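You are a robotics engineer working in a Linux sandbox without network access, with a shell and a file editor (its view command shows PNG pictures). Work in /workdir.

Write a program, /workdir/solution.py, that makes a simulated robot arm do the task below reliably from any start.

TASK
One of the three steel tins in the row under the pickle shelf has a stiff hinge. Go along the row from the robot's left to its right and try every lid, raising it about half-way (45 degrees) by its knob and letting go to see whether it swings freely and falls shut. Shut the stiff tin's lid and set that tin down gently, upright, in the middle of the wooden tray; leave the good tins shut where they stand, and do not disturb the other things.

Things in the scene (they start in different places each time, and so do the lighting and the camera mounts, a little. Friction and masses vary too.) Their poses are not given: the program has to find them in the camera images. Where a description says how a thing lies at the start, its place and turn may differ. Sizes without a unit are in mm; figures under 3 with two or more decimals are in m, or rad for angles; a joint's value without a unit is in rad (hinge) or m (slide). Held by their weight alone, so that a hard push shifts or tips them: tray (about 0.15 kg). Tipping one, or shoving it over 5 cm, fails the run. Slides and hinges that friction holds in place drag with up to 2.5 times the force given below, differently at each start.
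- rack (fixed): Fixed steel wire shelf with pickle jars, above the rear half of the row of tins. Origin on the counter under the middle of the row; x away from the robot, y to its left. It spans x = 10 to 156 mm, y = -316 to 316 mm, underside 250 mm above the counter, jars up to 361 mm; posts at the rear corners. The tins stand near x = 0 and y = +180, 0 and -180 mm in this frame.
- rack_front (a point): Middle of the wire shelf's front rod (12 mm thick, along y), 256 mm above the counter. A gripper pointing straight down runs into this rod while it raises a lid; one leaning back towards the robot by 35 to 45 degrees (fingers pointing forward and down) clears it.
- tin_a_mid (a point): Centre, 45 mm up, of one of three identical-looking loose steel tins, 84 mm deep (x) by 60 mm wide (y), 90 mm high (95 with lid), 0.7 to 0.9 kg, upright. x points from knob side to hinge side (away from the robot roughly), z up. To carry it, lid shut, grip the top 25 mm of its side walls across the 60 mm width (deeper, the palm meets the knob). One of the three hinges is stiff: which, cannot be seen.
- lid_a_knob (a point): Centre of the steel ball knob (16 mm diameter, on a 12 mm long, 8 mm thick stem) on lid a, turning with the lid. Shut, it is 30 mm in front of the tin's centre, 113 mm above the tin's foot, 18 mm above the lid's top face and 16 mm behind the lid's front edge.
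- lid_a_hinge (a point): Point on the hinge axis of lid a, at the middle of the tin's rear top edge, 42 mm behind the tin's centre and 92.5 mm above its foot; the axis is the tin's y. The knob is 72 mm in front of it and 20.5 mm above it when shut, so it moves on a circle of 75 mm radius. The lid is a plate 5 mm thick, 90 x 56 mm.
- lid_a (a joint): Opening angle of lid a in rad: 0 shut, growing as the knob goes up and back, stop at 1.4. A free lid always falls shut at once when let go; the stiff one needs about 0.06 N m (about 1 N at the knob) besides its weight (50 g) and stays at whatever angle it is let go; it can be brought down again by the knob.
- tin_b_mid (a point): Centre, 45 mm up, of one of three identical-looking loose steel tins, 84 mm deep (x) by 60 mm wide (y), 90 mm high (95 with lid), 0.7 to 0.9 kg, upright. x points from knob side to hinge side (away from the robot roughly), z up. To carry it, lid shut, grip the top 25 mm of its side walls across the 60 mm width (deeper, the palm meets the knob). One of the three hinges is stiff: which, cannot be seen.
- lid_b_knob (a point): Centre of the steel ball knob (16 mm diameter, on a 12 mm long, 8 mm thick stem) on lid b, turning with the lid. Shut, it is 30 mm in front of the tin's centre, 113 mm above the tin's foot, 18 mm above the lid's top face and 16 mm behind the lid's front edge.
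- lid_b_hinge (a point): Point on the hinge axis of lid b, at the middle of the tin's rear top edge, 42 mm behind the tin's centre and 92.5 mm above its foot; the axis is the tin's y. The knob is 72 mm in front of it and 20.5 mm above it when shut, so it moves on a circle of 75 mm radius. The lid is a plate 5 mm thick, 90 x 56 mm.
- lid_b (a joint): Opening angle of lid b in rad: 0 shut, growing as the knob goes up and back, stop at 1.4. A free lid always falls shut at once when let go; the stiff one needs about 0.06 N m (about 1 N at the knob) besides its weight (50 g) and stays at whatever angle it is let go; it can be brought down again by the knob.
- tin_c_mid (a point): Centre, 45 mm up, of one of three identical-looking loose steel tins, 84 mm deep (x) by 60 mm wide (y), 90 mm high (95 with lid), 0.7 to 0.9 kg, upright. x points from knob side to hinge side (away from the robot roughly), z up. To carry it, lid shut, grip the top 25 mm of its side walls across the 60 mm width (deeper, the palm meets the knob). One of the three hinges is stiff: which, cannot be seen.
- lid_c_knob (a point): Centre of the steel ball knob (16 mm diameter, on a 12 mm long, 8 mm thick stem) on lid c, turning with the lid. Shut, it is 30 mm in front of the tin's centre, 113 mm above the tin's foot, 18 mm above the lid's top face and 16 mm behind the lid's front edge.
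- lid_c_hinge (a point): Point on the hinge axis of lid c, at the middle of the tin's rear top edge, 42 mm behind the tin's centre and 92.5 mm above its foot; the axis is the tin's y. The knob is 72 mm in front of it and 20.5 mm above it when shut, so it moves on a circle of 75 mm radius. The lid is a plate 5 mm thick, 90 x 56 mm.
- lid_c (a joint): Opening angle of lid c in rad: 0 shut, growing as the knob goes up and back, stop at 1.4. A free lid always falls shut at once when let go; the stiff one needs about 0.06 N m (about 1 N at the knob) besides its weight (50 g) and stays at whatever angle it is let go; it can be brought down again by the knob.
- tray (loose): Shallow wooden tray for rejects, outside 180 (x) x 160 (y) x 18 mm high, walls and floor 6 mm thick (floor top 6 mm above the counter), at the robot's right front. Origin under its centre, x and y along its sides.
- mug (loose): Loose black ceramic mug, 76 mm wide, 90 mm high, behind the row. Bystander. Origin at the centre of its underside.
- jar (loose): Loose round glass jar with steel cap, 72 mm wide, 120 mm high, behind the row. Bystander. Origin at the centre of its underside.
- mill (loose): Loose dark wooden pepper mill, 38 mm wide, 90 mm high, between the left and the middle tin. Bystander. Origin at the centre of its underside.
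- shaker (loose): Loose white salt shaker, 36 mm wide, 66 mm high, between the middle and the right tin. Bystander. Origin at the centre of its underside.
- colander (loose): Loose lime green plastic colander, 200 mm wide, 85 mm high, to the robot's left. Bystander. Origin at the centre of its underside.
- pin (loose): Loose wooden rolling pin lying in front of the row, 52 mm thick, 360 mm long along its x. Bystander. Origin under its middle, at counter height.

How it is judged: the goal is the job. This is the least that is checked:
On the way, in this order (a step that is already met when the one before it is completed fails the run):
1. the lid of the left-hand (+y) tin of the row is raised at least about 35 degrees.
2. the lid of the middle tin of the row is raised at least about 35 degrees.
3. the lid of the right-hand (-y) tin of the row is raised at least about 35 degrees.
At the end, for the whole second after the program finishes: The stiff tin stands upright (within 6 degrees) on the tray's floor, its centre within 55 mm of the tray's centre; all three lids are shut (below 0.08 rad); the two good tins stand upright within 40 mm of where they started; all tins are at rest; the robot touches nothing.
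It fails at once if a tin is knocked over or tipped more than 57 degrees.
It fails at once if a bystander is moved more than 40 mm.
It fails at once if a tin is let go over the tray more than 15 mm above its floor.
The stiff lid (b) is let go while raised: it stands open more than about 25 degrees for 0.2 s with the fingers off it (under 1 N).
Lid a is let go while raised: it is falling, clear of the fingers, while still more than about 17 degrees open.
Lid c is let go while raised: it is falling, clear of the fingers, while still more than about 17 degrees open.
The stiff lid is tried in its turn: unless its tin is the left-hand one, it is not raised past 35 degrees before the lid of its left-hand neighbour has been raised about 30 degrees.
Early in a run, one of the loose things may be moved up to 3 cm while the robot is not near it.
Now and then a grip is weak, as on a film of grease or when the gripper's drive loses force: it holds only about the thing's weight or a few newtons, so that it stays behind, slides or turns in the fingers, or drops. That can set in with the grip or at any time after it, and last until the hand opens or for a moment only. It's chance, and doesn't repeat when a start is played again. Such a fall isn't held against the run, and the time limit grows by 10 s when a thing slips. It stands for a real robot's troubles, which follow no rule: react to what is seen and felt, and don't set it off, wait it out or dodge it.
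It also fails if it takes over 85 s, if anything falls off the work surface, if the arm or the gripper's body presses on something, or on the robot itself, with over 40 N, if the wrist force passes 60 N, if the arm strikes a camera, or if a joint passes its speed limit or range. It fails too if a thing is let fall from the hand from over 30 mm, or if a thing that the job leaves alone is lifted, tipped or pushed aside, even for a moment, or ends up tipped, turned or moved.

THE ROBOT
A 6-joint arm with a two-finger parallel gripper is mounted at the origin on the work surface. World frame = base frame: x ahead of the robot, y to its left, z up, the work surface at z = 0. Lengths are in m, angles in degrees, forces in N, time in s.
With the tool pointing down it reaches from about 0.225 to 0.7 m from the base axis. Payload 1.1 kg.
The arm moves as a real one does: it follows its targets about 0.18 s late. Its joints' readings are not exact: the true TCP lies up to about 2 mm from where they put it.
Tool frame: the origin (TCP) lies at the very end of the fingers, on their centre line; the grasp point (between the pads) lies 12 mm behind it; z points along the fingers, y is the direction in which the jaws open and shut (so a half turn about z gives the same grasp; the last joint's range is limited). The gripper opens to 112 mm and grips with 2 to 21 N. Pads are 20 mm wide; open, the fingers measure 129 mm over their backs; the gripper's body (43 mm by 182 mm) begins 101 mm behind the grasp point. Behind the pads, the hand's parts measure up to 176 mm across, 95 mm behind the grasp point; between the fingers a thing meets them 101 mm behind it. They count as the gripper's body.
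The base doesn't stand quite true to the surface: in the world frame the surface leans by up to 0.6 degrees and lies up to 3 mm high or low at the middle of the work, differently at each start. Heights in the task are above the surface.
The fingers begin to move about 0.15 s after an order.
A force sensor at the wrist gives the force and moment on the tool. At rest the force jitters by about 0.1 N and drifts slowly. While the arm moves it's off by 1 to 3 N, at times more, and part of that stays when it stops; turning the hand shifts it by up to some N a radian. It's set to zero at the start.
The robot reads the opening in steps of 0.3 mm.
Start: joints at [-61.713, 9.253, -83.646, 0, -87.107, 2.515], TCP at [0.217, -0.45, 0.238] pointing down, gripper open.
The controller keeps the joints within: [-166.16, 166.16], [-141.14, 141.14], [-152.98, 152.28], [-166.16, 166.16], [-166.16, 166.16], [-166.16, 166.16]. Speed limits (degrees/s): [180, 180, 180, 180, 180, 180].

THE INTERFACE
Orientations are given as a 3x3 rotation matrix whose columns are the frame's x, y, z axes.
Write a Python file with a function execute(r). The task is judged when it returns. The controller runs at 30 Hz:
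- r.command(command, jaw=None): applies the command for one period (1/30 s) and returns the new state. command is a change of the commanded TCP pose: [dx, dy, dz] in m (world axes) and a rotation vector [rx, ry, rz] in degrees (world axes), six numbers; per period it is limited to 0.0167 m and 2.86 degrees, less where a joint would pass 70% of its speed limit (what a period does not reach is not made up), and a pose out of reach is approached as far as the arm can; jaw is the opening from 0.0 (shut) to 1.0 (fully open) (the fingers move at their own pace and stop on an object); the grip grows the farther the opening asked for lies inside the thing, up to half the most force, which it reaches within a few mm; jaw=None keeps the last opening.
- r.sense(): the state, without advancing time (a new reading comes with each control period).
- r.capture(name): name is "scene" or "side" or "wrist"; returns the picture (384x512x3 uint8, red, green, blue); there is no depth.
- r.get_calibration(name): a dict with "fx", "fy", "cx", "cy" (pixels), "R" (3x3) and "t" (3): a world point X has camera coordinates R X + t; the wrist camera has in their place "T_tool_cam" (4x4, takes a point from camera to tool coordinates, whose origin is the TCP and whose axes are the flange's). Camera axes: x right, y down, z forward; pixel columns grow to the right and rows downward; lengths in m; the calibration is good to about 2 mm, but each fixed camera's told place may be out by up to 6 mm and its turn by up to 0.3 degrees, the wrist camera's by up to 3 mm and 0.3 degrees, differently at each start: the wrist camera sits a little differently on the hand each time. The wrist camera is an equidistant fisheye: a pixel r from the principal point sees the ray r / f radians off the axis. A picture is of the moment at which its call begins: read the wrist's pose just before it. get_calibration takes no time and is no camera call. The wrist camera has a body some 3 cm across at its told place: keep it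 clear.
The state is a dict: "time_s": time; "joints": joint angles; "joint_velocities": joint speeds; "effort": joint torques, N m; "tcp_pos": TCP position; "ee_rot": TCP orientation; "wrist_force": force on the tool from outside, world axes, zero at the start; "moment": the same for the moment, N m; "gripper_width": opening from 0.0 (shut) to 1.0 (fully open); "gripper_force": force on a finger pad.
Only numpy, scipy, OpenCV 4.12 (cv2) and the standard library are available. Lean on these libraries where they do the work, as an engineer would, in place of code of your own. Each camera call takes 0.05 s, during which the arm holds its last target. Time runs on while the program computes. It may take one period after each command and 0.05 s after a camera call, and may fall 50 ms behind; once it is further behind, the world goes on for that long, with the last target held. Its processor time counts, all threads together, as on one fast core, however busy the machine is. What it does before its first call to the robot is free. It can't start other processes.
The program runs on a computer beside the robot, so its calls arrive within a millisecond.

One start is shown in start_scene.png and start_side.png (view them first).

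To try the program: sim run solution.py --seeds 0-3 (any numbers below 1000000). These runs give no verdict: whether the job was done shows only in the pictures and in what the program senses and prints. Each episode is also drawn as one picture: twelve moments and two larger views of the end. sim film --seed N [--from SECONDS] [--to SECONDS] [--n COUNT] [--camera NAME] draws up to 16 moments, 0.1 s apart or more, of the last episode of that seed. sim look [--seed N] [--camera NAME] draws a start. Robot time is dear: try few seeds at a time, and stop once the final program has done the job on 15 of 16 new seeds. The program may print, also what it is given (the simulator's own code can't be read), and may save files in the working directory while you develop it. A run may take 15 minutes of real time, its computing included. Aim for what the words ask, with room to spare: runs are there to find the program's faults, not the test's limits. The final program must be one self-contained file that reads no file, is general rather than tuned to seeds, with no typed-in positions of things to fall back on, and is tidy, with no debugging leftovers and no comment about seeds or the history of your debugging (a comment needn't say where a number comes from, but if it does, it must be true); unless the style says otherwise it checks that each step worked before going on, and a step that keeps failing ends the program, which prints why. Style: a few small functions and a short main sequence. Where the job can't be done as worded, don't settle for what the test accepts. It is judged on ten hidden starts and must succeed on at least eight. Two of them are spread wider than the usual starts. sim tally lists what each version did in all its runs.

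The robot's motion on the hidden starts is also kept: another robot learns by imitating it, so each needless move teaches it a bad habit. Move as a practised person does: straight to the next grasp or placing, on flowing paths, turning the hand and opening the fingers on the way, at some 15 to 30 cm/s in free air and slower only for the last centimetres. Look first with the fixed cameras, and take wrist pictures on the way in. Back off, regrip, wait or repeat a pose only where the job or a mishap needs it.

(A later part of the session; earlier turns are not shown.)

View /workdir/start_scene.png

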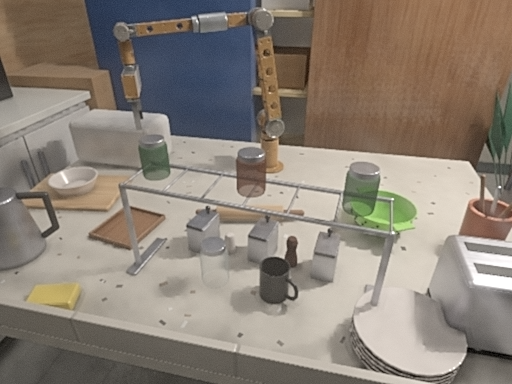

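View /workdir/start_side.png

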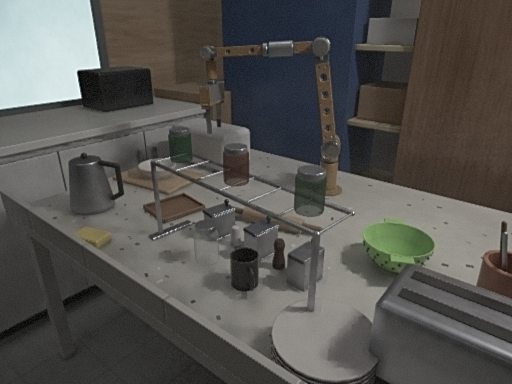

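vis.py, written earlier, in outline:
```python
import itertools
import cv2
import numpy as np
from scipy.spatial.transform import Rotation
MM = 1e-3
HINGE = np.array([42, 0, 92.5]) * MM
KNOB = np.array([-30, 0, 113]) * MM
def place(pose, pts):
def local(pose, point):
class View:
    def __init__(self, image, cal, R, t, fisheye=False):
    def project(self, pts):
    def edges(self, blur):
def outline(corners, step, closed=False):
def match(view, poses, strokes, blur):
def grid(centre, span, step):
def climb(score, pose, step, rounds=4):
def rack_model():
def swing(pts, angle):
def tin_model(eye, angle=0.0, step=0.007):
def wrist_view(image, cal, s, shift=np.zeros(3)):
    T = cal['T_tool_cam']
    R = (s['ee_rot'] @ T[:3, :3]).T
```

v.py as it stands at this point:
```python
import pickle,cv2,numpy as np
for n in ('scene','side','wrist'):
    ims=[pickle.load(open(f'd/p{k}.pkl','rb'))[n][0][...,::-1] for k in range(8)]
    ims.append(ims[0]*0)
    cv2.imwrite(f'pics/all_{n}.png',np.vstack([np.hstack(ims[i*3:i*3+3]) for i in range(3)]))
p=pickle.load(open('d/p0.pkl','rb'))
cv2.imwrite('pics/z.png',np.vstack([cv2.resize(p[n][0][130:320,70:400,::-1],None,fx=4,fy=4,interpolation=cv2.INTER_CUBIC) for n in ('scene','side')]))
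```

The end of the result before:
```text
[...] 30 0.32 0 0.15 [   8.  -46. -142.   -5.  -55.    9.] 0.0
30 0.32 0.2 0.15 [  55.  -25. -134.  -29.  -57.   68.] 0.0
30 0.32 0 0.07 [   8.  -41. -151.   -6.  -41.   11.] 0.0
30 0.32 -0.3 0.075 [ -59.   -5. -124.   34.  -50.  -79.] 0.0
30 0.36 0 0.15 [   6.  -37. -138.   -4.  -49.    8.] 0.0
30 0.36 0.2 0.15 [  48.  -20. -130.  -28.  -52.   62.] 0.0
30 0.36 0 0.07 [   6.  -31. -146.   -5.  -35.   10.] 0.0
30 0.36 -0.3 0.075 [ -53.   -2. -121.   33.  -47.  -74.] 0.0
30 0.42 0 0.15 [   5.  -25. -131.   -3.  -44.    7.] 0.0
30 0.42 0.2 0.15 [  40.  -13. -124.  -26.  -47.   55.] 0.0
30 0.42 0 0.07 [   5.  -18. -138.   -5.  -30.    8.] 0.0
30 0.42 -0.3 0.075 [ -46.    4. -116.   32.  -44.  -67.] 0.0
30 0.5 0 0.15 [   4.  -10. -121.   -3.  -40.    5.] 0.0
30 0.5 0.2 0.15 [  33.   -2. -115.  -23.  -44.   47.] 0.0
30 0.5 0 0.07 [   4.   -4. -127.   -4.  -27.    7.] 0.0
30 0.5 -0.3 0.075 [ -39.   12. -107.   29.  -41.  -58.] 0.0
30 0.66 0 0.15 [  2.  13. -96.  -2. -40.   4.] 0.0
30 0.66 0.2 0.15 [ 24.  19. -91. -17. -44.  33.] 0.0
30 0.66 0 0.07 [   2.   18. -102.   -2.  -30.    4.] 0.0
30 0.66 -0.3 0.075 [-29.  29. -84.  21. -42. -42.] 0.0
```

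```bash
cd /workdir; cat > lag.py <<'E'
import pickle,numpy as np
np.set_printoptions(precision=2,suppress=True,linewidth=200)
for k in (0,1):
  cal,log,pics=pickle.load(open(f'e/p{k}.pkl','rb'))
  T=np.array([l[3]['time_s'] for l in log]);C=np.array([l[0] for l in log]);P=np.array([l[3]['tcp_pos'] for l in log])
  R=[]
  for a in np.arange(0,.2,.01):
    for b in np.arange(a,.4,.01):
      m=np.mean([[np.interp(T-d,T,C[:,i]) for i in range(3)] for d in np.linspace(a,b,5)],0).T
      e=(P-m)[10:];R.append((e.std(0).sum(),a,b,e.std(0)*1e3,e.mean(0)*1e3))
  R.sort(key=lambda r:r[0]);print(*R[:3],sep='\n')
  print(np.diff(T)[:5],T[0])
E
python3 lag.py
```

```text
(np.float64(0.002942176729676735), np.float64(0.1), np.float64(0.23999999999999994), array([0.88, 0.87, 1.19]), array([-1.43, -1.8 ,  3.11]))
(np.float64(0.0029424759039821564), np.float64(0.09), np.float64(0.24999999999999992), array([0.88, 0.88, 1.19]), array([-1.42, -1.79,  3.11]))
(np.float64(0.002950477912483062), np.float64(0.11), np.float64(0.22999999999999993), array([0.89, 0.87, 1.19]), array([-1.43, -1.8 ,  3.11]))
[0.03 0.03 0.03 0.03 0.03] 0.1833
(np.float64(0.002906320302067232), np.float64(0.09), np.float64(0.24999999999999992), array([0.89, 0.84, 1.18]), array([ 0.76, -0.77,  3.12]))
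(np.float64(0.002909592440093324), np.float64(0.1), np.float64(0.23999999999999994), array([0.9 , 0.83, 1.18]), array([ 0.76, -0.77,  3.12]))
(np.float64(0.0029174429274583325), np.float64(0.08), np.float64(0.2599999999999999), array([0.89, 0.85, 1.18]), array([ 0.76, -0.77,  3.12]))
[0.03 0.03 0.03 0.03 0.03] 0.1833
```

```bash
cd /workdir; cat > solution.py <<'E'
"""Try the three tins' lids from left to right and put the stiff tin on the tray.

A thing's pose is (x, y, z, yaw); the hand's is (x, y, z, yaw, lean), in m and rad.
Things are found by matching their known outlines against the edges in the pictures.
"""
import itertools
from collections import deque

import cv2
import numpy as np
from scipy.interpolate import BSpline
from scipy.spatial.transform import Rotation

MM = 1e-3
PERIOD = 1 / 30
MAX_OPENING = 112 * MM
WRIST_TO_TCP = 315 * MM

ROW = {'left': 180 * MM, 'middle': 0.0, 'right': -180 * MM}  # y in the rack's frame
HINGE = np.array([42, 0, 92.5]) * MM                         # in a tin's frame
KNOB = np.array([-30, 0, 113]) * MM
WALL_GRIP = np.array([0, 0, 78]) * MM
TRAY_FLOOR = 6 * MM

LEAN = np.radians(40)
RAISED, HIGH_ENOUGH, STAYS_UP, SHUT = np.radians([46, 39, 25, 4])
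KNOB_OPENING, KNOB_PINCH, WALL_OPENING = 34 * MM, 12 * MM, 74 * MM
CARRY_HEIGHT = 72 * MM                                       # clears the rolling pin
TRIES = 4


class Failure(Exception):
    """A step that cannot be completed."""


# ---------------------------------------------------------------- geometry

def place(pose, pts):
    """Points of a thing at one pose or many, in the world: (..., points, 3)."""
    x, y, z, yaw = (np.asarray(pose, np.float32)[..., i, None] for i in range(4))
    a, b, c = np.asarray(pts, np.float32).reshape(-1, 3).T
    cos, sin = np.cos(yaw), np.sin(yaw)
    return np.stack([x + cos * a - sin * b, y + sin * a + cos * b, z + c], -1)


def local(pose, point):
    """A world point in the frame of a thing."""
    return Rotation.from_euler('z', -pose[3]).apply(point[:3] - pose[:3])


def swing(pts, angle):
    """Points of the shut lid after it has opened by the angle, in the tin's frame."""
    return Rotation.from_euler('y', angle).apply(pts - HINGE) + HINGE


def hand_turn(pose):
    return Rotation.from_euler('ZYX', [pose[3], -pose[4], np.pi])


def hand_at(thing, point, lean=LEAN, depth=0.0):
    """Hand pose facing a thing, with the fingertips `depth` beyond a point of it."""
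    pose = np.r_[place(thing, point)[0], thing[3], lean]
    return advanced(pose, depth)


def advanced(pose, distance):
    """The hand pose moved along the fingers."""
    return pose + np.r_[hand_turn(pose).apply([0, 0, distance]), 0, 0]


def at_knob(tin, angle):
    """The knob sits near the pads' tips, so that the fingers stay off the lid."""
    return hand_at(tin, swing(KNOB, angle) + [0, 0, 1 * MM], depth=9 * MM)


# ---------------------------------------------------------------- models

def outline(corners, step, closed=False):
    """Short strokes along a polyline: (n, 2 ends, 3)."""
    corners = np.asarray(corners, float)
    strokes = []
    for a, b in zip(corners, np.roll(corners, -1, 0) if closed else corners[1:]):
        length = np.linalg.norm(b - a)
        n = max(1, round(length / step))
        pts = a + np.outer((np.arange(n) + 0.5) / n, b - a)
        strokes.append(np.stack([pts, pts + MM * (b - a) / length], 1))
    return np.concatenate(strokes)


def rectangle(x0, x1, half_width, z):
    return np.array([(x0, -half_width, z), (x1, -half_width, z),
                     (x1, half_width, z), (x0, half_width, z)]) * MM


def rack_model():
    rods = [[(x, -310, 256), (x, 310, 256)] for x in (16, 150)]
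    rods += [[(16, y, 256), (150, y, 256)] for y in np.linspace(-310, 310, 7)]
    rods += [[(150, y, 10), (150, y, 250)] for y in (-310, 310)]
    return np.concatenate([outline(np.array(rod) * MM, 45 * MM) for rod in rods])


def lid_model(eye, angle, step):
    """The lid's top face and the knob's rim as seen from `eye`."""
    knob = swing(KNOB, angle)
    across = np.linalg.svd((eye - knob)[None])[2][1:]
    turn = np.linspace(0, 2 * np.pi, round(0.17 / step), endpoint=False)
    rim = np.stack([np.c_[np.cos(turn + d), np.sin(turn + d)] for d in (0, 0.02)], 1)
    plate = outline(swing(rectangle(-46, 44, 28, 95), angle), step, closed=True)
    return np.concatenate([plate, knob + 8 * MM * rim @ across])


def tin_model(eye, step):
    """The shut lid and the walls that face `eye`."""
    foot, up = rectangle(-42, 42, 30, 0), [0, 0, 90 * MM]
    walls = [outline([a + up, a, b, b + up], 2 * step) for a, b in zip(foot, np.roll(foot, -1, 0))
             if (a + b) @ (eye - a) > 30 * MM * np.linalg.norm(a + b)]
    return np.concatenate([lid_model(eye, 0, step)] + walls)


def pads_model(opening):
    """The outlines of the two dark finger pads, in the tool frame."""
    pad = np.array([(9, 2, -1), (9, 0, -1), (-9, 0, -1), (-9, 0, -37), (-9, 2, -37), (9, 2, -37)]) * MM
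    pad[:, 1] += opening / 2
    return np.concatenate([outline(pad * [1, side, 1], 2 * MM, closed=True) for side in (-1, 1)])


def hand_parts(opening):
    """Corners of convex pieces that cover the fingers, in the tool frame."""
    tip, bend, root = ([(x, opening / 2 / MM + y, z) for x in (-half, half) for y in ys]
                       for half, ys, z in ((11, (-1, 10), 1), (12, (-1, 11), -38), (16, (6, 28), -100)))
    return [np.array(part) * [MM, side * MM, MM] for part in (tip + bend, bend + root) for side in (-1, 1)]


# ---------------------------------------------------------------- vision

class View:
    """A picture with its camera; `clear` is 0 where the hand hides the scene."""

    def __init__(self, image, cal, R, t, fisheye=False):
        self.image, self.cal, self.fisheye = image, cal, fisheye
        self.R, self.t, self.eye = R.astype(np.float32), t.astype(np.float32), -R.T @ t
        self.clear = np.ones(image.shape[:2], np.float32)
        self.edge_maps = {}

    def project(self, pts):
        cam = (pts.reshape(-1, 3).astype(np.float32) @ self.R.T + self.t).reshape(pts.shape)
        x, y, z = cam[..., 0], cam[..., 1], cam[..., 2]
        off_axis = np.sqrt(x * x + y * y) + 1e-9
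        scale = np.arctan2(off_axis, z) / off_axis if self.fisheye else 1 / z
        fx, fy, cx, cy = (float(self.cal[key]) for key in ('fx', 'fy', 'cx', 'cy'))
        return x * scale * fx + cx, y * scale * fy + cy

    def hide(self, corners):
        hull = cv2.convexHull(np.stack(self.project(corners), -1).round().astype(np.int32))
        cv2.fillConvexPoly(self.clear, hull, 0)

    def edges(self, blur):
        """Edge strength (0 to 1) times the cosine and sine of twice the edge's direction."""
        if not self.edge_maps:
            grey = cv2.cvtColor(self.image, cv2.COLOR_RGB2GRAY).astype(np.float32)
            grey = cv2.GaussianBlur(grey / grey.mean(), (0, 0), 0.8)
            gx, gy = (cv2.Sobel(grey, -1, *order, scale=1 / 8) for order in ((1, 0), (0, 1)))
            size = cv2.magnitude(gx, gy) + 1e-6
            weight = self.clear / (size * (size + 0.03))
            self.edge_maps[0] = cv2.merge([(gy * gy - gx * gx) * weight, -2 * gx * gy * weight])
        if blur not in self.edge_maps:
            self.edge_maps[blur] = cv2.GaussianBlur(self.edge_maps[0], (0, 0), blur)
        return self.edge_maps[blur]

    def match(self, poses, strokes, blur):
        """For each pose, how well the strokes lie along edges of the picture (at most 1)."""
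        u, v = self.project(place(poses, strokes[:, 0]))
        u2, v2 = self.project(place(poses, strokes[:, 1]))
        du, dv = u2 - u, v2 - v
        edge = cv2.remap(self.edges(blur), u, v, cv2.INTER_LINEAR)
        agree = edge[..., 0] * (du * du - dv * dv) + edge[..., 1] * 2 * du * dv
        return (agree / (du * du + dv * dv + 1e-9)).mean(-1)


def grid(centre, span, step):
    axes = [np.linspace(-s, s, 2 * round(s / d) + 1) for s, d in zip(span, step)]
    return centre + np.stack(np.meshgrid(*axes), -1).reshape(-1, len(axes))


def climb(score, pose, step, halvings=3):
    """Hill-climb a score that rates many poses at once; returns the pose and its score."""
    step = np.array(step, float)
    moves = np.array(list(itertools.product(*[(0, -1, 1) if s else (0,) for s in step])))
    for _ in range(25):
        scores = score(pose + moves * step)
        best = scores.argmax()
        pose = pose + moves[best] * step
        if best == 0:
            step, halvings = step / 2, halvings - 1
            if not halvings:
                break
    return pose, scores[best]


def search(score, poses, step, starts=1):
    """Climb from the best few of the poses."""
    best = poses[np.argsort(-score(poses))[:starts]]
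    return max((climb(score, pose, step) for pose in best), key=lambda found: found[1])


def find_rack(views):
    """Search all of the counter ahead on which the arm could work at the row."""
    model = rack_model()
    poses = grid([0.56, 0, 0, 0], [0.19, 0.26, 0, 0.45], [0.016, 0.02, 1, 0.045])
    rack, score = search(lambda p: sum(v.match(p, model, 2.5) for v in views),
                         poses, [8 * MM, 8 * MM, 0, 0.02], starts=8)
    if score < 0.2 * len(views):
        raise Failure('the rack is not to be seen')
    return rack


def find_tin(views, guess, radius, turn):
    """Rough pose of a shut, upright tin within the radius and turn of a guess."""
    models = [tin_model(local(guess, v.eye), 12 * MM) for v in views]
    poses = grid(guess, [radius, radius, 0, turn], [5 * MM, 5 * MM, 1, 0.12])
    return search(lambda p: sum(v.match(p, m, 2 if v.fisheye else 1) for v, m in zip(views, models)),
                  poses, [2 * MM, 2 * MM, 0, 0.04])[0]


def measure_tin(view, guess, radius, turn=0.24):
    """Exact pose of a shut tin from a wrist picture, or None if it is not there."""
    tin = find_tin([view], guess, radius, turn)
    model = tin_model(local(tin, view.eye), 4 * MM)
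    tin, _ = climb(lambda p: view.match(p, model, 1), tin, [1 * MM, 1 * MM, 2 * MM, 0.02], 1)
    tin, score = climb(lambda p: view.match(p, model, 0), tin, [0.5 * MM, 0.5 * MM, 2 * MM, 0.01])
    return tin if score > 0.3 else None


def lid_angle(view, tin):
    """The opening angle that explains a wrist picture best."""
    angles = np.radians(np.arange(0, 72, 2))
    nearby = grid(tin, [2 * MM, 2 * MM, 0, 0], [2 * MM, 2 * MM, 1, 1])
    eye = local(tin, view.eye)
    return max(angles, key=lambda a: view.match(nearby, lid_model(eye, a, 5 * MM), 1).max())


def find_tray(views, poses):
    """The pose whose rim has red-brown wood inside and none outside, or None."""
    inside, outside = (outline(rectangle(-90 - d, 90 + d, 80 + d, 12), (180 + 2 * d) * MM / 7, True)[:, 0]
                       for d in (-10, 10))
    woods = []
    for view in views:
        red, green, blue = cv2.split(cv2.blur(view.image, (3, 3)).astype(np.float32) + 5)
        wood = np.clip((red / green - 1.15) / 0.25, 0, 1) * (blue > 0.55 * green)
        woods.append(cv2.GaussianBlur((wood - 0.5) * view.clear, (0, 0), 5 if view.fisheye else 1.5))

    def score(p):
        return sum(sign * cv2.remap(wood, *view.project(place(p, pts)), cv2.INTER_LINEAR).mean(-1)
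                   for view, wood in zip(views, woods) for sign, pts in ((1, inside), (-1, outside)))

    tray, contrast = search(score, poses, [6 * MM, 6 * MM, 0, 0.08], starts=3)
    return tray if contrast > 0.25 * len(views) else None


# ---------------------------------------------------------------- the arm

class Arm:
    """Keeps the hand on a reference pose and takes the pictures."""

    def __init__(self, r):
        self.r, self.state = r, r.sense()
        yaw, pitch, _ = Rotation.from_matrix(self.state['ee_rot']).as_euler('ZYX')
        self.pose = np.r_[self.state['tcp_pos'], yaw, -pitch]
        self.trail = deque(maxlen=24)
        self.jaw = None
        self.mount = r.get_calibration('wrist')['T_tool_cam'].copy()

    @property
    def opening(self):
        return self.state['gripper_width'] * MAX_OPENING

    def set_jaw(self, opening):
        self.jaw = opening / MAX_OPENING

    def step(self, pose, trim=0.08):
        """One period towards a pose, trimming off what the arm's lag does not explain."""
        state = self.r.sense()
        self.trail.append(np.r_[state['time_s'], self.pose])
        times, *axes = np.transpose(self.trail)
        lagged = state['time_s'] - np.linspace(0.10, 0.24, 5)
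        due = np.array([np.interp(lagged, times, axis).mean() for axis in axes])
        shift = pose[:3] - self.pose[:3] + trim * (due[:3] - state['tcp_pos'])
        turn = (hand_turn(pose) * hand_turn(self.pose).inv()).as_rotvec(degrees=True)
        turn += trim * (hand_turn(due) * Rotation.from_matrix(state['ee_rot']).inv()).as_rotvec(degrees=True)
        self.state, self.pose = self.r.command(np.r_[shift, turn], self.jaw), pose
        self.trail.append(np.r_[self.state['time_s'], pose])
        if np.linalg.norm(self.state['wrist_force']) > 35:
            raise Failure('the hand has run into something')

    def wait(self, seconds, until=lambda: False):
        for _ in range(round(seconds / PERIOD)):
            if until():
                break
            self.step(self.pose)

    def travel(self, corners, speed=0.25, last=0.03):
        """Move on a curve that rounds the corners, ending at speed `last`.

        Yields the distance still to go after each period. Shifting `self.goal`
        meanwhile bends the rest of the way smoothly to the new goal.
        """
        corners = np.array([self.pose, *corners])
        degree = min(2, len(corners) - 1)
        knots = np.r_[[0] * degree, np.linspace(0, 1, len(corners) - degree + 1), [1] * degree]
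        path = BSpline(knots, corners, degree)(np.linspace(0, 1, 200))
        wrist = path[:, :3] - WRIST_TO_TCP * np.sin(path[:, 4:]) * np.c_[np.cos(path[:, 3]), np.sin(path[:, 3]), 0 * path[:, 3]]
        turns = np.abs(np.diff(np.c_[path[:, 3:], np.arctan2(wrist[:, 1], wrist[:, 0])], axis=0)).max(1)
        lengths = np.maximum(np.linalg.norm(np.diff(path[:, :3], axis=0), axis=1), turns * speed / np.radians(55))
        marks = np.r_[0, np.cumsum(lengths)]
        self.goal, bend, done, pace = path[-1].copy(), np.zeros(5), 0.0, 0.0
        while done < marks[-1]:
            left = marks[-1] - done
            pace = min(speed, pace + 0.7 * PERIOD, np.sqrt(last ** 2 + 0.6 * left), last + 3.5 * left)
            stride = min(pace * PERIOD, left)
            done = done + stride if stride < left else marks[-1]
            bend += (self.goal - path[-1] - bend) * min(1, 2 * stride / left)
            self.step(np.array([np.interp(done, marks, axis) for axis in path.T]) + bend)
            yield marks[-1] - done

    def move(self, corners, speed=0.25, last=0.03):
        for _ in self.travel(corners, speed, last):
            pass

    def fixed_views(self):
        cals = {name: self.r.get_calibration(name) for name in ('scene', 'side')}
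        return [View(self.r.capture(name), cal, cal['R'], cal['t']) for name, cal in cals.items()]

    def wrist_view(self):
        state = self.r.sense()
        R, tcp = state['ee_rot'], state['tcp_pos']
        to_camera = (R @ self.mount[:3, :3]).T
        view = View(self.r.capture('wrist'), self.r.get_calibration('wrist'), to_camera,
                    -to_camera @ (tcp + R @ self.mount[:3, 3]), fisheye=True)
        for part in hand_parts(self.opening):
            view.hide(tcp + part @ R.T)
        view.clear[-55:] = 0
        return view

    def calibrate_wrist(self, view):
        """Correct the camera's place on the hand by where it sees the finger pads."""
        to_camera = self.mount[:3, :3].T
        view = View(view.image, view.cal, to_camera, -to_camera @ self.mount[:3, 3], fisheye=True)
        model = pads_model(self.opening)
        poses = grid(np.zeros(4), [4 * MM, 4 * MM, 4 * MM, 0], [1 * MM] * 4)
        offset, score = search(lambda p: view.match(p, model, 0), poses, [0.5 * MM] * 3 + [0])
        if score > 0.5:
            self.mount[:3, 3] -= offset[:3]


# ---------------------------------------------------------------- the job

def survey(arm):
    """Poses of the rack, the three tins and the tray, before the arm moves."""
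    views, wrist = arm.fixed_views(), arm.wrist_view()
    rack = find_rack(views)
    tins = {name: find_tin(views, np.r_[place(rack, [0, y, 0])[0], rack[3]], 45 * MM, 0.36)
            for name, y in ROW.items()}
    right_front = grid([0.45, -0.32, 0, 0], [0.26, 0.26, 0, np.pi / 2], [0.02, 0.02, 1, np.pi / 10])
    tray = find_tray(views + [wrist], right_front)
    if tray is None:
        raise Failure('the tray is not to be seen')
    arm.calibrate_wrist(wrist)
    return rack, tins, tray


def way_to(arm, rack, tin):
    """Corners that bring the hand in front of the shelf, over the knobs, to face a tin."""
    here, there = local(rack, arm.pose), local(rack, tin)
    if arm.pose[4] < LEAN / 2:
        start, goal = arm.pose, hand_at(rack, [-0.10, there[1], 0.17])
        first = hand_at(rack, [-0.15, ROW['right'], 0.21])
        first[3:] = start[3:] + 0.45 * (goal[3:] - start[3:])
        return [first, goal + np.r_[0.3 * (first - goal)[:3], 0, -0.05]]
    if abs(here[1] - there[1]) < 20 * MM:
        return []
    back = advanced(arm.pose, -np.clip((0.165 - here[2]) / np.cos(LEAN), 20 * MM, 0.12))
    return [back]


def reach(arm, rack, tin, grip):
    """Bring the open fingers to the pose grip(tin), measuring the tin twice on the way in."""
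    goal = grip(tin)
    door = hand_at(tin, KNOB, goal[4], -25 * MM)
    way = way_to(arm, rack, tin)
    if way:
        way += [advanced(door, -40 * MM), door]
    run_in = np.linalg.norm((goal - door)[:3])
    looks, seen = [(run_in + 75 * MM, 40 * MM), (run_in + 5 * MM, 10 * MM)], None
    for left in arm.travel(way + [goal]):
        if looks and left < looks[0][0]:
            radius = looks.pop(0)[1]
            seen = measure_tin(arm.wrist_view(), tin, radius)
            if seen is None:
                raise Failure('a tin is not where it was seen')
            tin = seen
            arm.goal = grip(tin)
    return tin


def pinch(arm):
    """Close on the knob; tells whether it is there."""
    arm.set_jaw(KNOB_PINCH)
    arm.wait(0.8, until=lambda: arm.opening < 18 * MM and arm.state['gripper_force'] > 1)
    arm.wait(0.1)
    return holds_knob(arm)


def holds_knob(arm):
    return 14 * MM < arm.opening < 19 * MM


def along_arc(tin, start, end):
    return [at_knob(tin, angle) for angle in np.linspace(start, end, 9)[1:]]


def swing_lid(arm, tin, start, end):
    """Take the lid by its knob from one angle to another and let go.

    Returns the angles at which it was let go and at which it came to rest.
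    """
    if pinch(arm):
        for _ in arm.travel(along_arc(tin, start, end), speed=0.09):
            if not holds_knob(arm):
                break
        arm.wait(0.1)
    arm.set_jaw(KNOB_OPENING)
    arm.wait(0.1)
    reached = lid_angle(arm.wrist_view(), tin)
    arm.wait(0.6, until=lambda: arm.opening > 22 * MM)
    arm.wait(0.3 if end else 0)
    return reached, lid_angle(arm.wrist_view(), tin)


def try_lid(arm, tin):
    """Raise the lid and let go; returns the angle at which it stays."""
    angle = 0.0
    for _ in range(TRIES):
        reached, angle = swing_lid(arm, tin, angle, RAISED)
        if reached > HIGH_ENOUGH:
            return angle
        print('the knob slipped; taking it again')
        arm.move([at_knob(tin, angle)], speed=0.12)
    raise Failure('a lid could not be raised')


def shut_lid(arm, tin, angle):
    for _ in range(TRIES):
        arm.move([at_knob(tin, angle)], speed=0.12)
        _, angle = swing_lid(arm, tin, angle, 0.0)
        if angle < SHUT:
            return
        print('the lid is still open; taking the knob again')
    raise Failure('the stiff lid could not be shut')


def at_walls(rack, tin):
    """Grip above the tin's centre, leaning further where the camera would near the shelf."""
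    under_shelf = max(0, local(rack, tin)[0] - 10 * MM)
    return hand_at(tin, WALL_GRIP, LEAN + under_shelf / 0.185, depth=13 * MM)


def carry(arm, rack, tin, others, tray):
    """Lift the tin between the fingers and set it down on the tray; False if it is lost."""
    arm.set_jaw(0)
    arm.wait(1.0, until=lambda: arm.state['gripper_force'] > 8)
    arm.wait(0.1)
    grip, empty = arm.pose, arm.state['wrist_force'][2]
    offset = grip - np.r_[tin, 0]

    def holding(point):
        return np.r_[point, tin[3], 0] + offset

    def load():
        return empty - arm.state['wrist_force'][2]

    here, there = local(rack, tin), local(rack, tray)
    lane = min(local(rack, other)[0] for other in others) - 115 * MM
    height = tin[2] + CARRY_HEIGHT
    way = [holding(tin[:3] + [0, 0, 45 * MM])]
    if here[1] > ROW['right'] / 2:
        way += [holding(place(rack, [x, y, height])[0]) for x, y in
                ((here[0] - 40 * MM, here[1]), (lane, here[1] - 10 * MM), (lane, here[1] - 70 * MM), (lane, ROW['right'] - 60 * MM))]
    else:
        way += [holding(place(rack, [here[0] - 30 * MM, here[1], height])[0])]
    spot = np.r_[tray[:2], tin[2] + TRAY_FLOOR]
    way += [holding(spot + [0, 0, CARRY_HEIGHT]), holding(spot + [0, 0, 40 * MM]), holding(spot + [0, 0, 8 * MM])]
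    looked = False
    for left in arm.travel(way, speed=0.2, last=0.02):
        if arm.opening < 50 * MM:
            return False
        if left < 0.13 and not looked:
            looked = True
            view = arm.wrist_view()
            seen = find_tray([view], grid(tray, [0.04, 0.04, 0, 0.2], [0.01, 0.01, 1, 0.1]))
            if seen is not None:
                arm.goal[:2] += seen[:2] - tray[:2]
                tray[:] = seen
    for _ in arm.travel([arm.pose - [0, 0, 22 * MM, 0, 0]], speed=0.02, last=0.02):
        if load() < 3:
            return True
    return False


def run(arm):
    rack, tins, tray = survey(arm)
    stiff = []
    for name in ROW:
        arm.set_jaw(KNOB_OPENING)
        tins[name] = reach(arm, rack, tins[name], lambda tin: at_knob(tin, 0))
        angle = try_lid(arm, tins[name])
        print(f'{name} lid rests at {np.degrees(angle):.0f} degrees')
        if angle > STAYS_UP:
            stiff.append(name)
        if angle > SHUT:
            shut_lid(arm, tins[name], angle)
    if len(stiff) != 1:
        raise Failure(f'{len(stiff)} lids stayed open, not one')
    tin = tins.pop(stiff[0])
    arm.set_jaw(WALL_OPENING)
    if stiff[0] == 'right':
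        arm.wait(0.2)
        arm.move([at_walls(rack, tin)])
    else:
        tin = reach(arm, rack, tin, lambda tin: at_walls(rack, tin))
    print(carry(arm, rack, tin, tins.values(), tray))
    arm.set_jaw(WALL_OPENING + 10 * MM)
    arm.wait(0.8, until=lambda: arm.opening > 68 * MM)
    arm.move([advanced(arm.pose, -90 * MM)], last=0.06)
    print(measure_tin(arm.wrist_view(), np.r_[tray[:2], TRAY_FLOOR, tin[3]], 0.04), tray)


def execute(r):
    try:
        run(Arm(r))
    except Failure as why:
        print(f'stopped: {why}')
E
cat > rec.py <<'E'

# ---- recorder (development only)
import pickle, os, time as _t
_EV=[];_LOG=[]
class _R:
    def __init__(s,r): s.r=r
    def __getattr__(s,n): return getattr(s.r,n)
    def command(s,c,j=None):
        st=s.r.command(c,j);_LOG.append((np.array(c),j,st,_ARM[0].pose.copy()));return st
_ARM=[]
def _wrap(n):
    f=globals()[n]
    def g(*a,**k):
        t=_t.process_time();o=f(*a,**k);_EV.append((n,_ARM[0].state['time_s'],_t.process_time()-t,a,k,None if o is None else np.array(o)));return o
    globals()[n]=g
for _n in ('find_rack','find_tin','measure_tin','lid_angle','find_tray'):_wrap(_n)
def execute(r):
    arm=Arm(_R(r));_ARM.append(arm)
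    try: run(arm)
    except Failure as why: print('stopped:',why)
    except Exception:
        import traceback;print(traceback.format_exc())
    def cv(a):
        if isinstance(a,View): return dict(image=a.image,cal=a.cal,R=a.R,t=a.t,fisheye=a.fisheye,clear=a.clear.astype(np.uint8))
        if isinstance(a,(list,tuple)): return [cv(b) for b in a]
        return a
    k=len(os.listdir('/workdir/f'))
    pickle.dump(([cv(e) for e in _EV],_LOG,arm.mount),open(f'/workdir/f/{k}.pkl','wb'));print('record',k)
E
mkdir -p f
cat > t4.py <<'E'
from solution import *
import solution as S, pickle,time
from vis import draw
np.set_printoptions(precision=4,suppress=True,linewidth=200)
class R:
    def __init__(s,p):s.p=p
    def sense(s):return s.p['s']
    def capture(s,n):return s.p[n][0]
    def get_calibration(s,n):return s.p[n][1]
o=S.search
def se(*a,**k):
    r=o(*a,**k);print(round(float(r[1]),2),end=' ');return r
S.search=se
ims=[]
for k in range(8):
    p=pickle.load(open(f'd/p{k}.pkl','rb'));a=Arm(R(p));t=time.process_time()
    rack,tins,tray=survey(a);print(k,time.process_time()-t,rack,[local(rack,t)[:2] for t in tins.values()],tray,local(rack,tray),(a.mount-p['wrist'][1]['T_tool_cam'])[:3,3]*1e3)
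    v=a.wrist_view();v.image=(v.image*(.6+.4*v.clear[...,None])).astype(np.uint8)
    ims.append(draw(v,[(tray,outline(rectangle(-90,90,80,18),.01,True))],1))
cv2.imwrite('pics/z.png',np.vstack([np.hstack(ims[:4]),np.hstack(ims[4:])]))
E
OMP_NUM_THREADS=1 python3 t4.py
```

View /workdir/pics/z.png

```text
0.74 0.58 0.41 0.32 0.99 0.67 0 0.23862827600000003 [ 0.5778  0.046   0.     -0.085 ] [array([0.0138, 0.1887]), array([0.0037, 0.0093]), array([ 0.0097, -0.1817])] [ 0.358 -0.314  0.    -0.14 ] [-0.1885 -0.3774  0.    ] [ 0.625 -1.75   0.875]
0.77 0.56 0.49 0.43 1.31 0.71 1 0.21052733899999998 [0.5918 0.106  0.     0.095 ] [array([-0.0096,  0.1799]), array([-0.0043, -0.0031]), array([-0.0068, -0.1723])] [ 0.513  -0.2215  0.      0.14  ] [-0.1095 -0.3185  0.    ] [1.  1.  0.5]
0.73 0.53 0.35 0.23 0.71 
Traceback (most recent call last):
  File "/workdir/t4.py", line 17, in <module>
    rack,tins,tray=survey(a);print(k,time.process_time()-t,rack,[local(rack,t)[:2] for t in tins.values()],tray,local(rack,tray),(a.mount-p['wrist'][1]['T_tool_cam'])[:3,3]*1e3)
                   ~~~~~~^^^
  File "/workdir/solution.py", line 366, in survey
    raise Failure('the tray is not to be seen')
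solution.Failure: the tray is not to be seen
```

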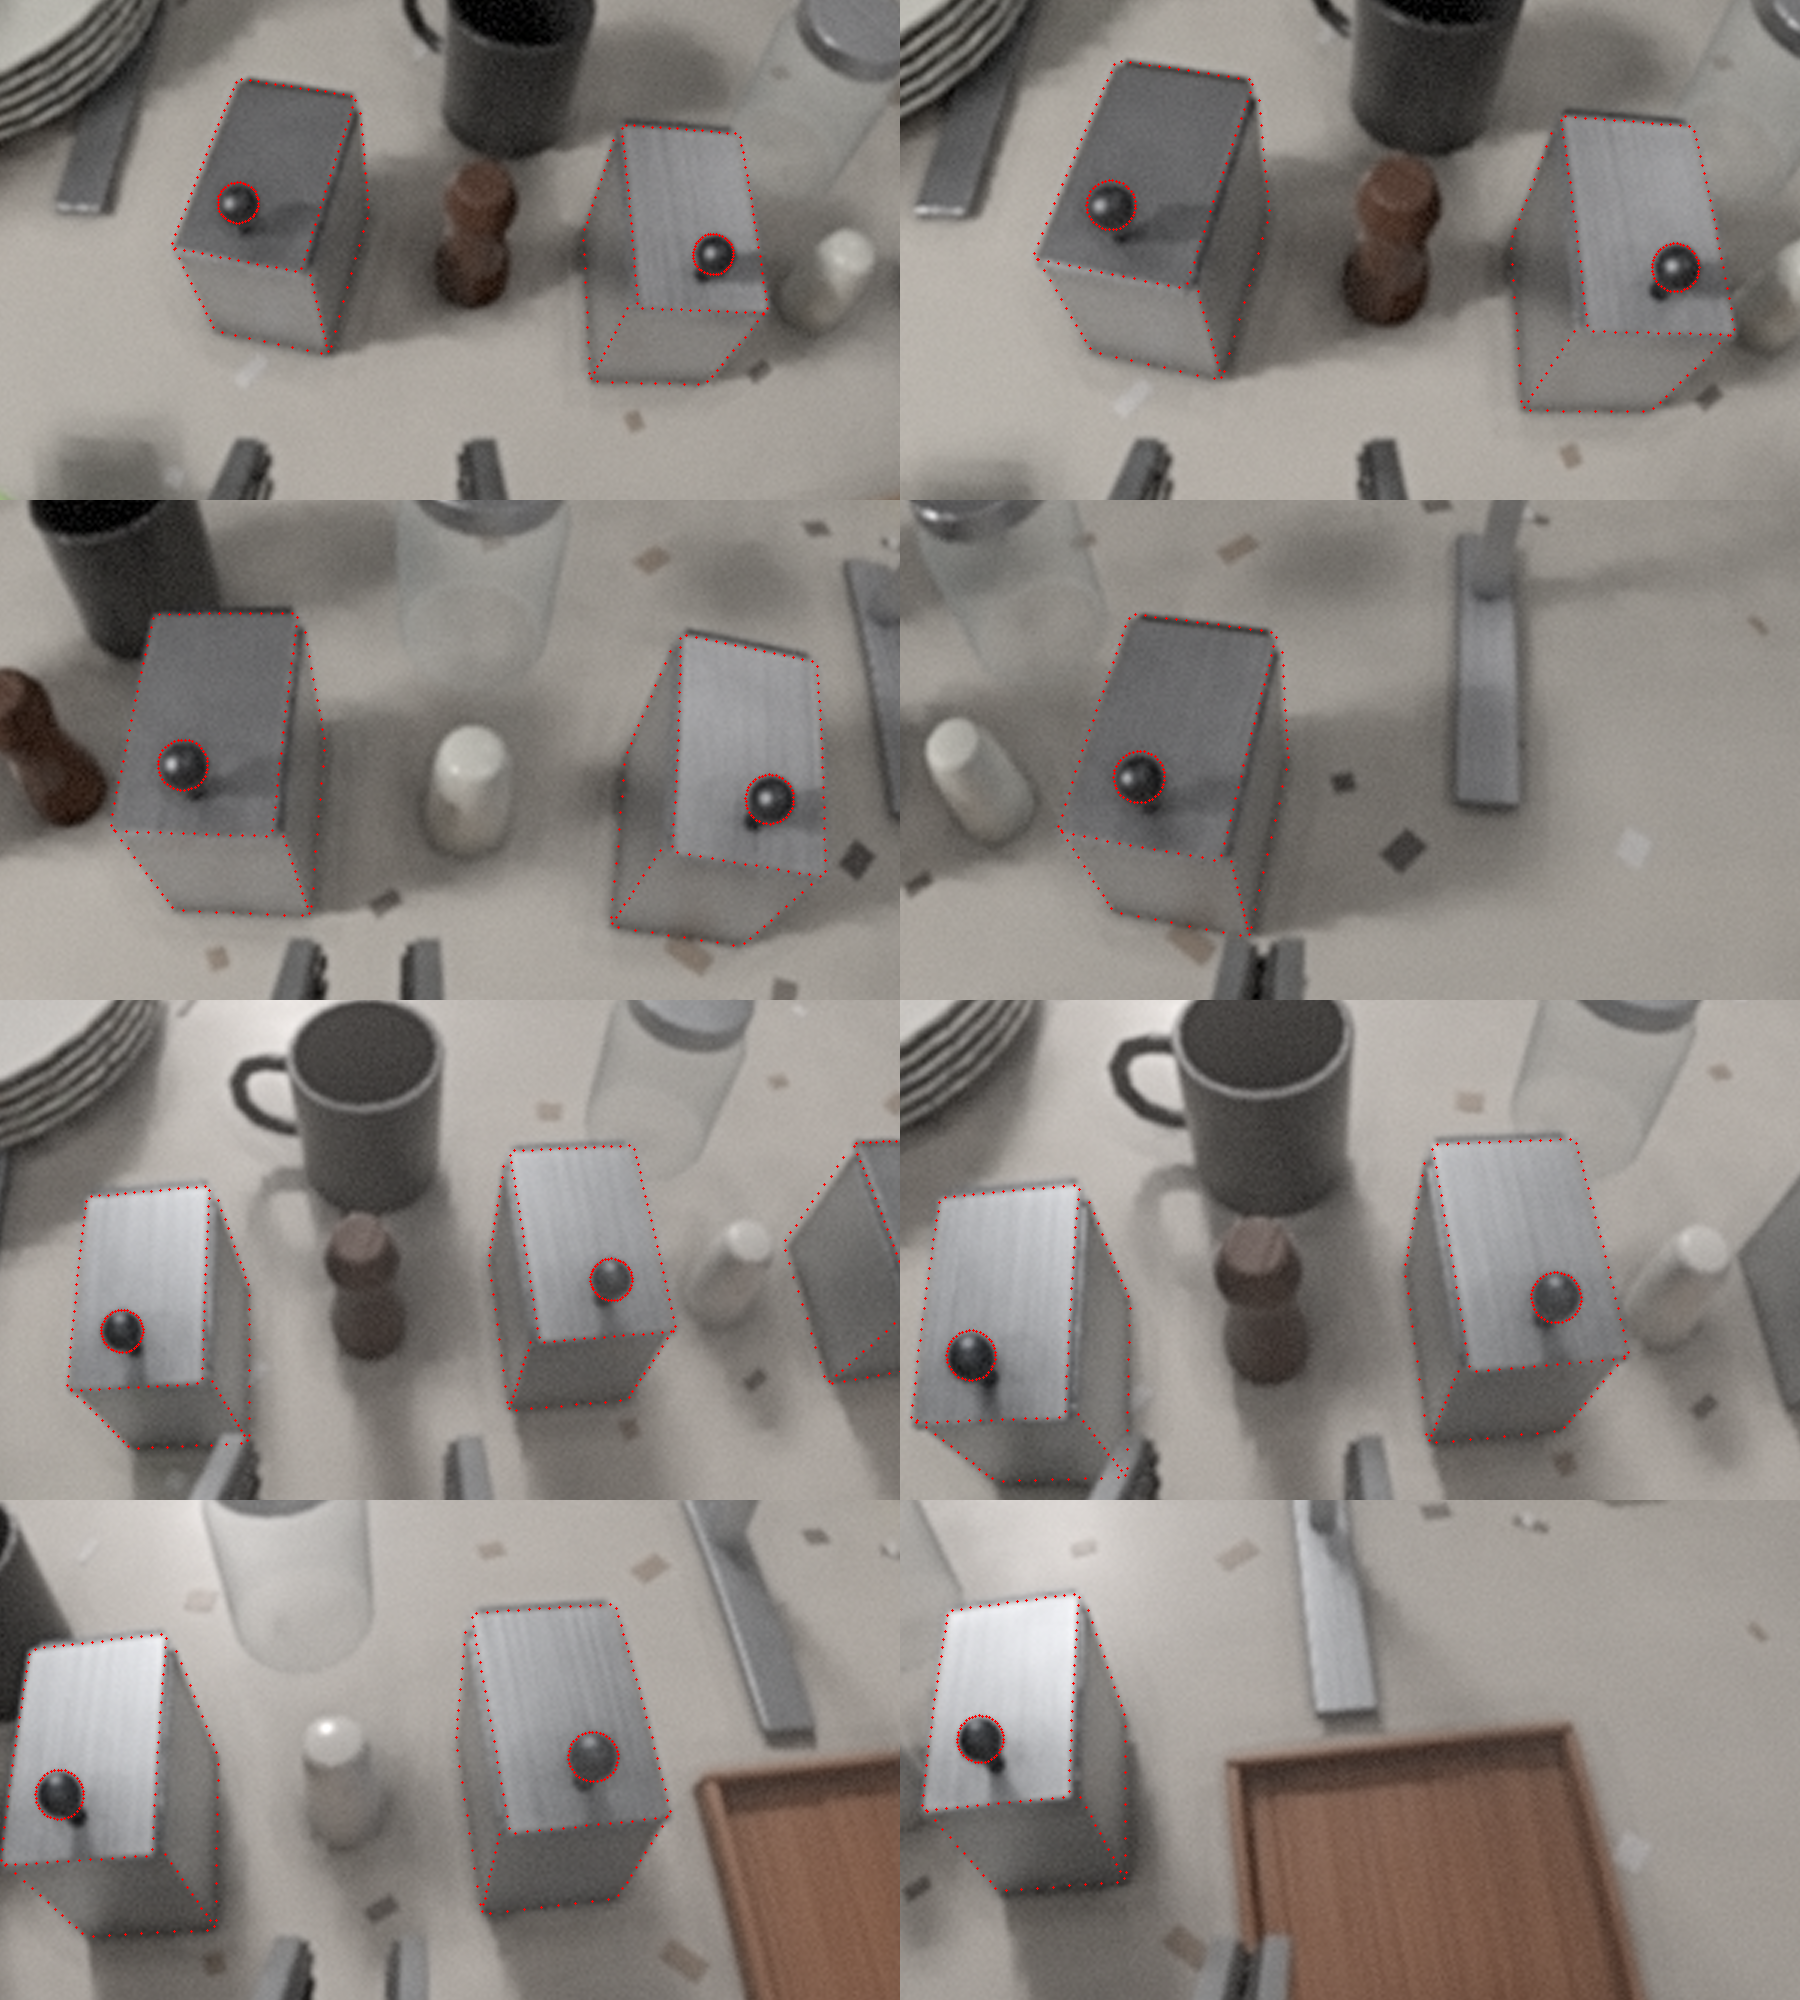

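```bash
cd /workdir; python3 - <<'E'
s=open('solution.py').read()
a=s.index('def find_tin(');b=s.index('def lid_angle')
s=s[:a]+'''def measure_tin(view, guess, radius=50 * MM, turn=0.45):
    """Pose of a shut, upright tin near a guess, from a wrist picture; None if there is none."""
    model = tin_model(local(guess, view.eye), 11 * MM)
    poses = grid(guess, [radius, radius, 0, turn], [5 * MM, 5 * MM, 1, 0.11])
    tin, _ = search(lambda p: view.match(p, model, 2), poses, [2 * MM, 2 * MM, 0, 0.04])
    model = tin_model(local(tin, view.eye), 4 * MM)
    tin, _ = climb(lambda p: view.match(p, model, 1), tin, [1 * MM, 1 * MM, 2 * MM, 0.02], 1)
    tin, score = climb(lambda p: view.match(p, model, 0), tin, [0.5 * MM, 0.5 * MM, 2 * MM, 0.01])
    return tin if score > 0.25 else None


'''+s[b:]
s=s.replace('''find_tin(views, np.r_[place(rack, [0, y, 0])[0], rack[3]], 45 * MM, 0.36)
            for name''','''np.r_[place(rack, [0, y, 0])[0], rack[3]] for name''')
s=s.replace("for d in (-10, 10))","for d in (-14, 14))").replace("5 if view.fisheye else 1.5))","4 if view.fisheye else 1.2))").replace("contrast > 0.25 * len","contrast > 0.2 * len")
s=s.replace("[(run_in + 75 * MM, 40 * MM), (run_in + 5 * MM, 10 * MM)], None","[run_in + 120 * MM, run_in + 10 * MM], None").replace("left < looks[0][0]","left < looks[0]").replace("radius = looks.pop(0)[1]","looks.pop(0)").replace("arm.wrist_view(), tin, radius)","arm.wrist_view(), tin)")
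open('solution.py','w').write(s)
E
sed -i "s/'find_tin',//" rec.py; sed -i 's/\[local(rack,t)\[:2\] for t in tins.values()\],//' t4.py;  OMP_NUM_THREADS=1 python3 t4.py
```

View /workdir/pics/z.png

```text
0.74 1.27 0.67 0 0.17399225199999996 [ 0.5778  0.046   0.     -0.085 ] [ 0.358  -0.3125  0.     -0.16  ] [-0.1886 -0.3759  0.    ] [ 0.625 -1.75   0.875]
0.77 1.73 0.71 1 0.14989905399999998 [0.5918 0.106  0.     0.095 ] [ 0.513  -0.223   0.      0.1142] [-0.1097 -0.32    0.    ] [1.  1.  0.5]
0.73 1.0 0.71 2 0.15680384599999997 [ 0.574  0.058  0.    -0.075] [ 0.3745 -0.331   0.     -0.12  ] [-0.1698 -0.4029  0.    ] [ 1.625 -1.5   -0.375]
0.8 1.28 0.74 3 0.15270254399999994 [0.473 0.096 0.    0.015] [ 0.4485 -0.326   0.     -0.18  ] [-0.0308 -0.4216  0.    ] [-0.375 -1.     1.375]
0.8 1.18 0.72 4 0.15449812500000004 [ 0.6035  0.07    0.     -0.085 ] [ 0.4655 -0.277   0.      0.08  ] [-0.108  -0.3575  0.    ] [-1.    -1.    -2.375]
0.81 0.92 0.73 5 0.15406640599999988 [ 0.5977  0.092   0.     -0.03  ] [ 0.4265 -0.2525  0.      0.3142] [-0.1608 -0.3495  0.    ] [-2.5  -1.75 -1.5 ]
0.81 1.51 0.73 6 0.15934203000000013 [ 0.5818  0.058   0.     -0.015 ] [ 0.4505 -0.3245  0.      0.3542] [-0.1256 -0.3844  0.    ] [-0.125 -1.875  2.125]
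0.86 0.87 0.73 7 0.1587233079999999 [ 0.5797  0.098   0.     -0.04  ] [ 0.4315 -0.2415  0.     -0.04  ] [-0.1345 -0.3452  0.    ] [ 0.125 -0.375  0.75 ]
```

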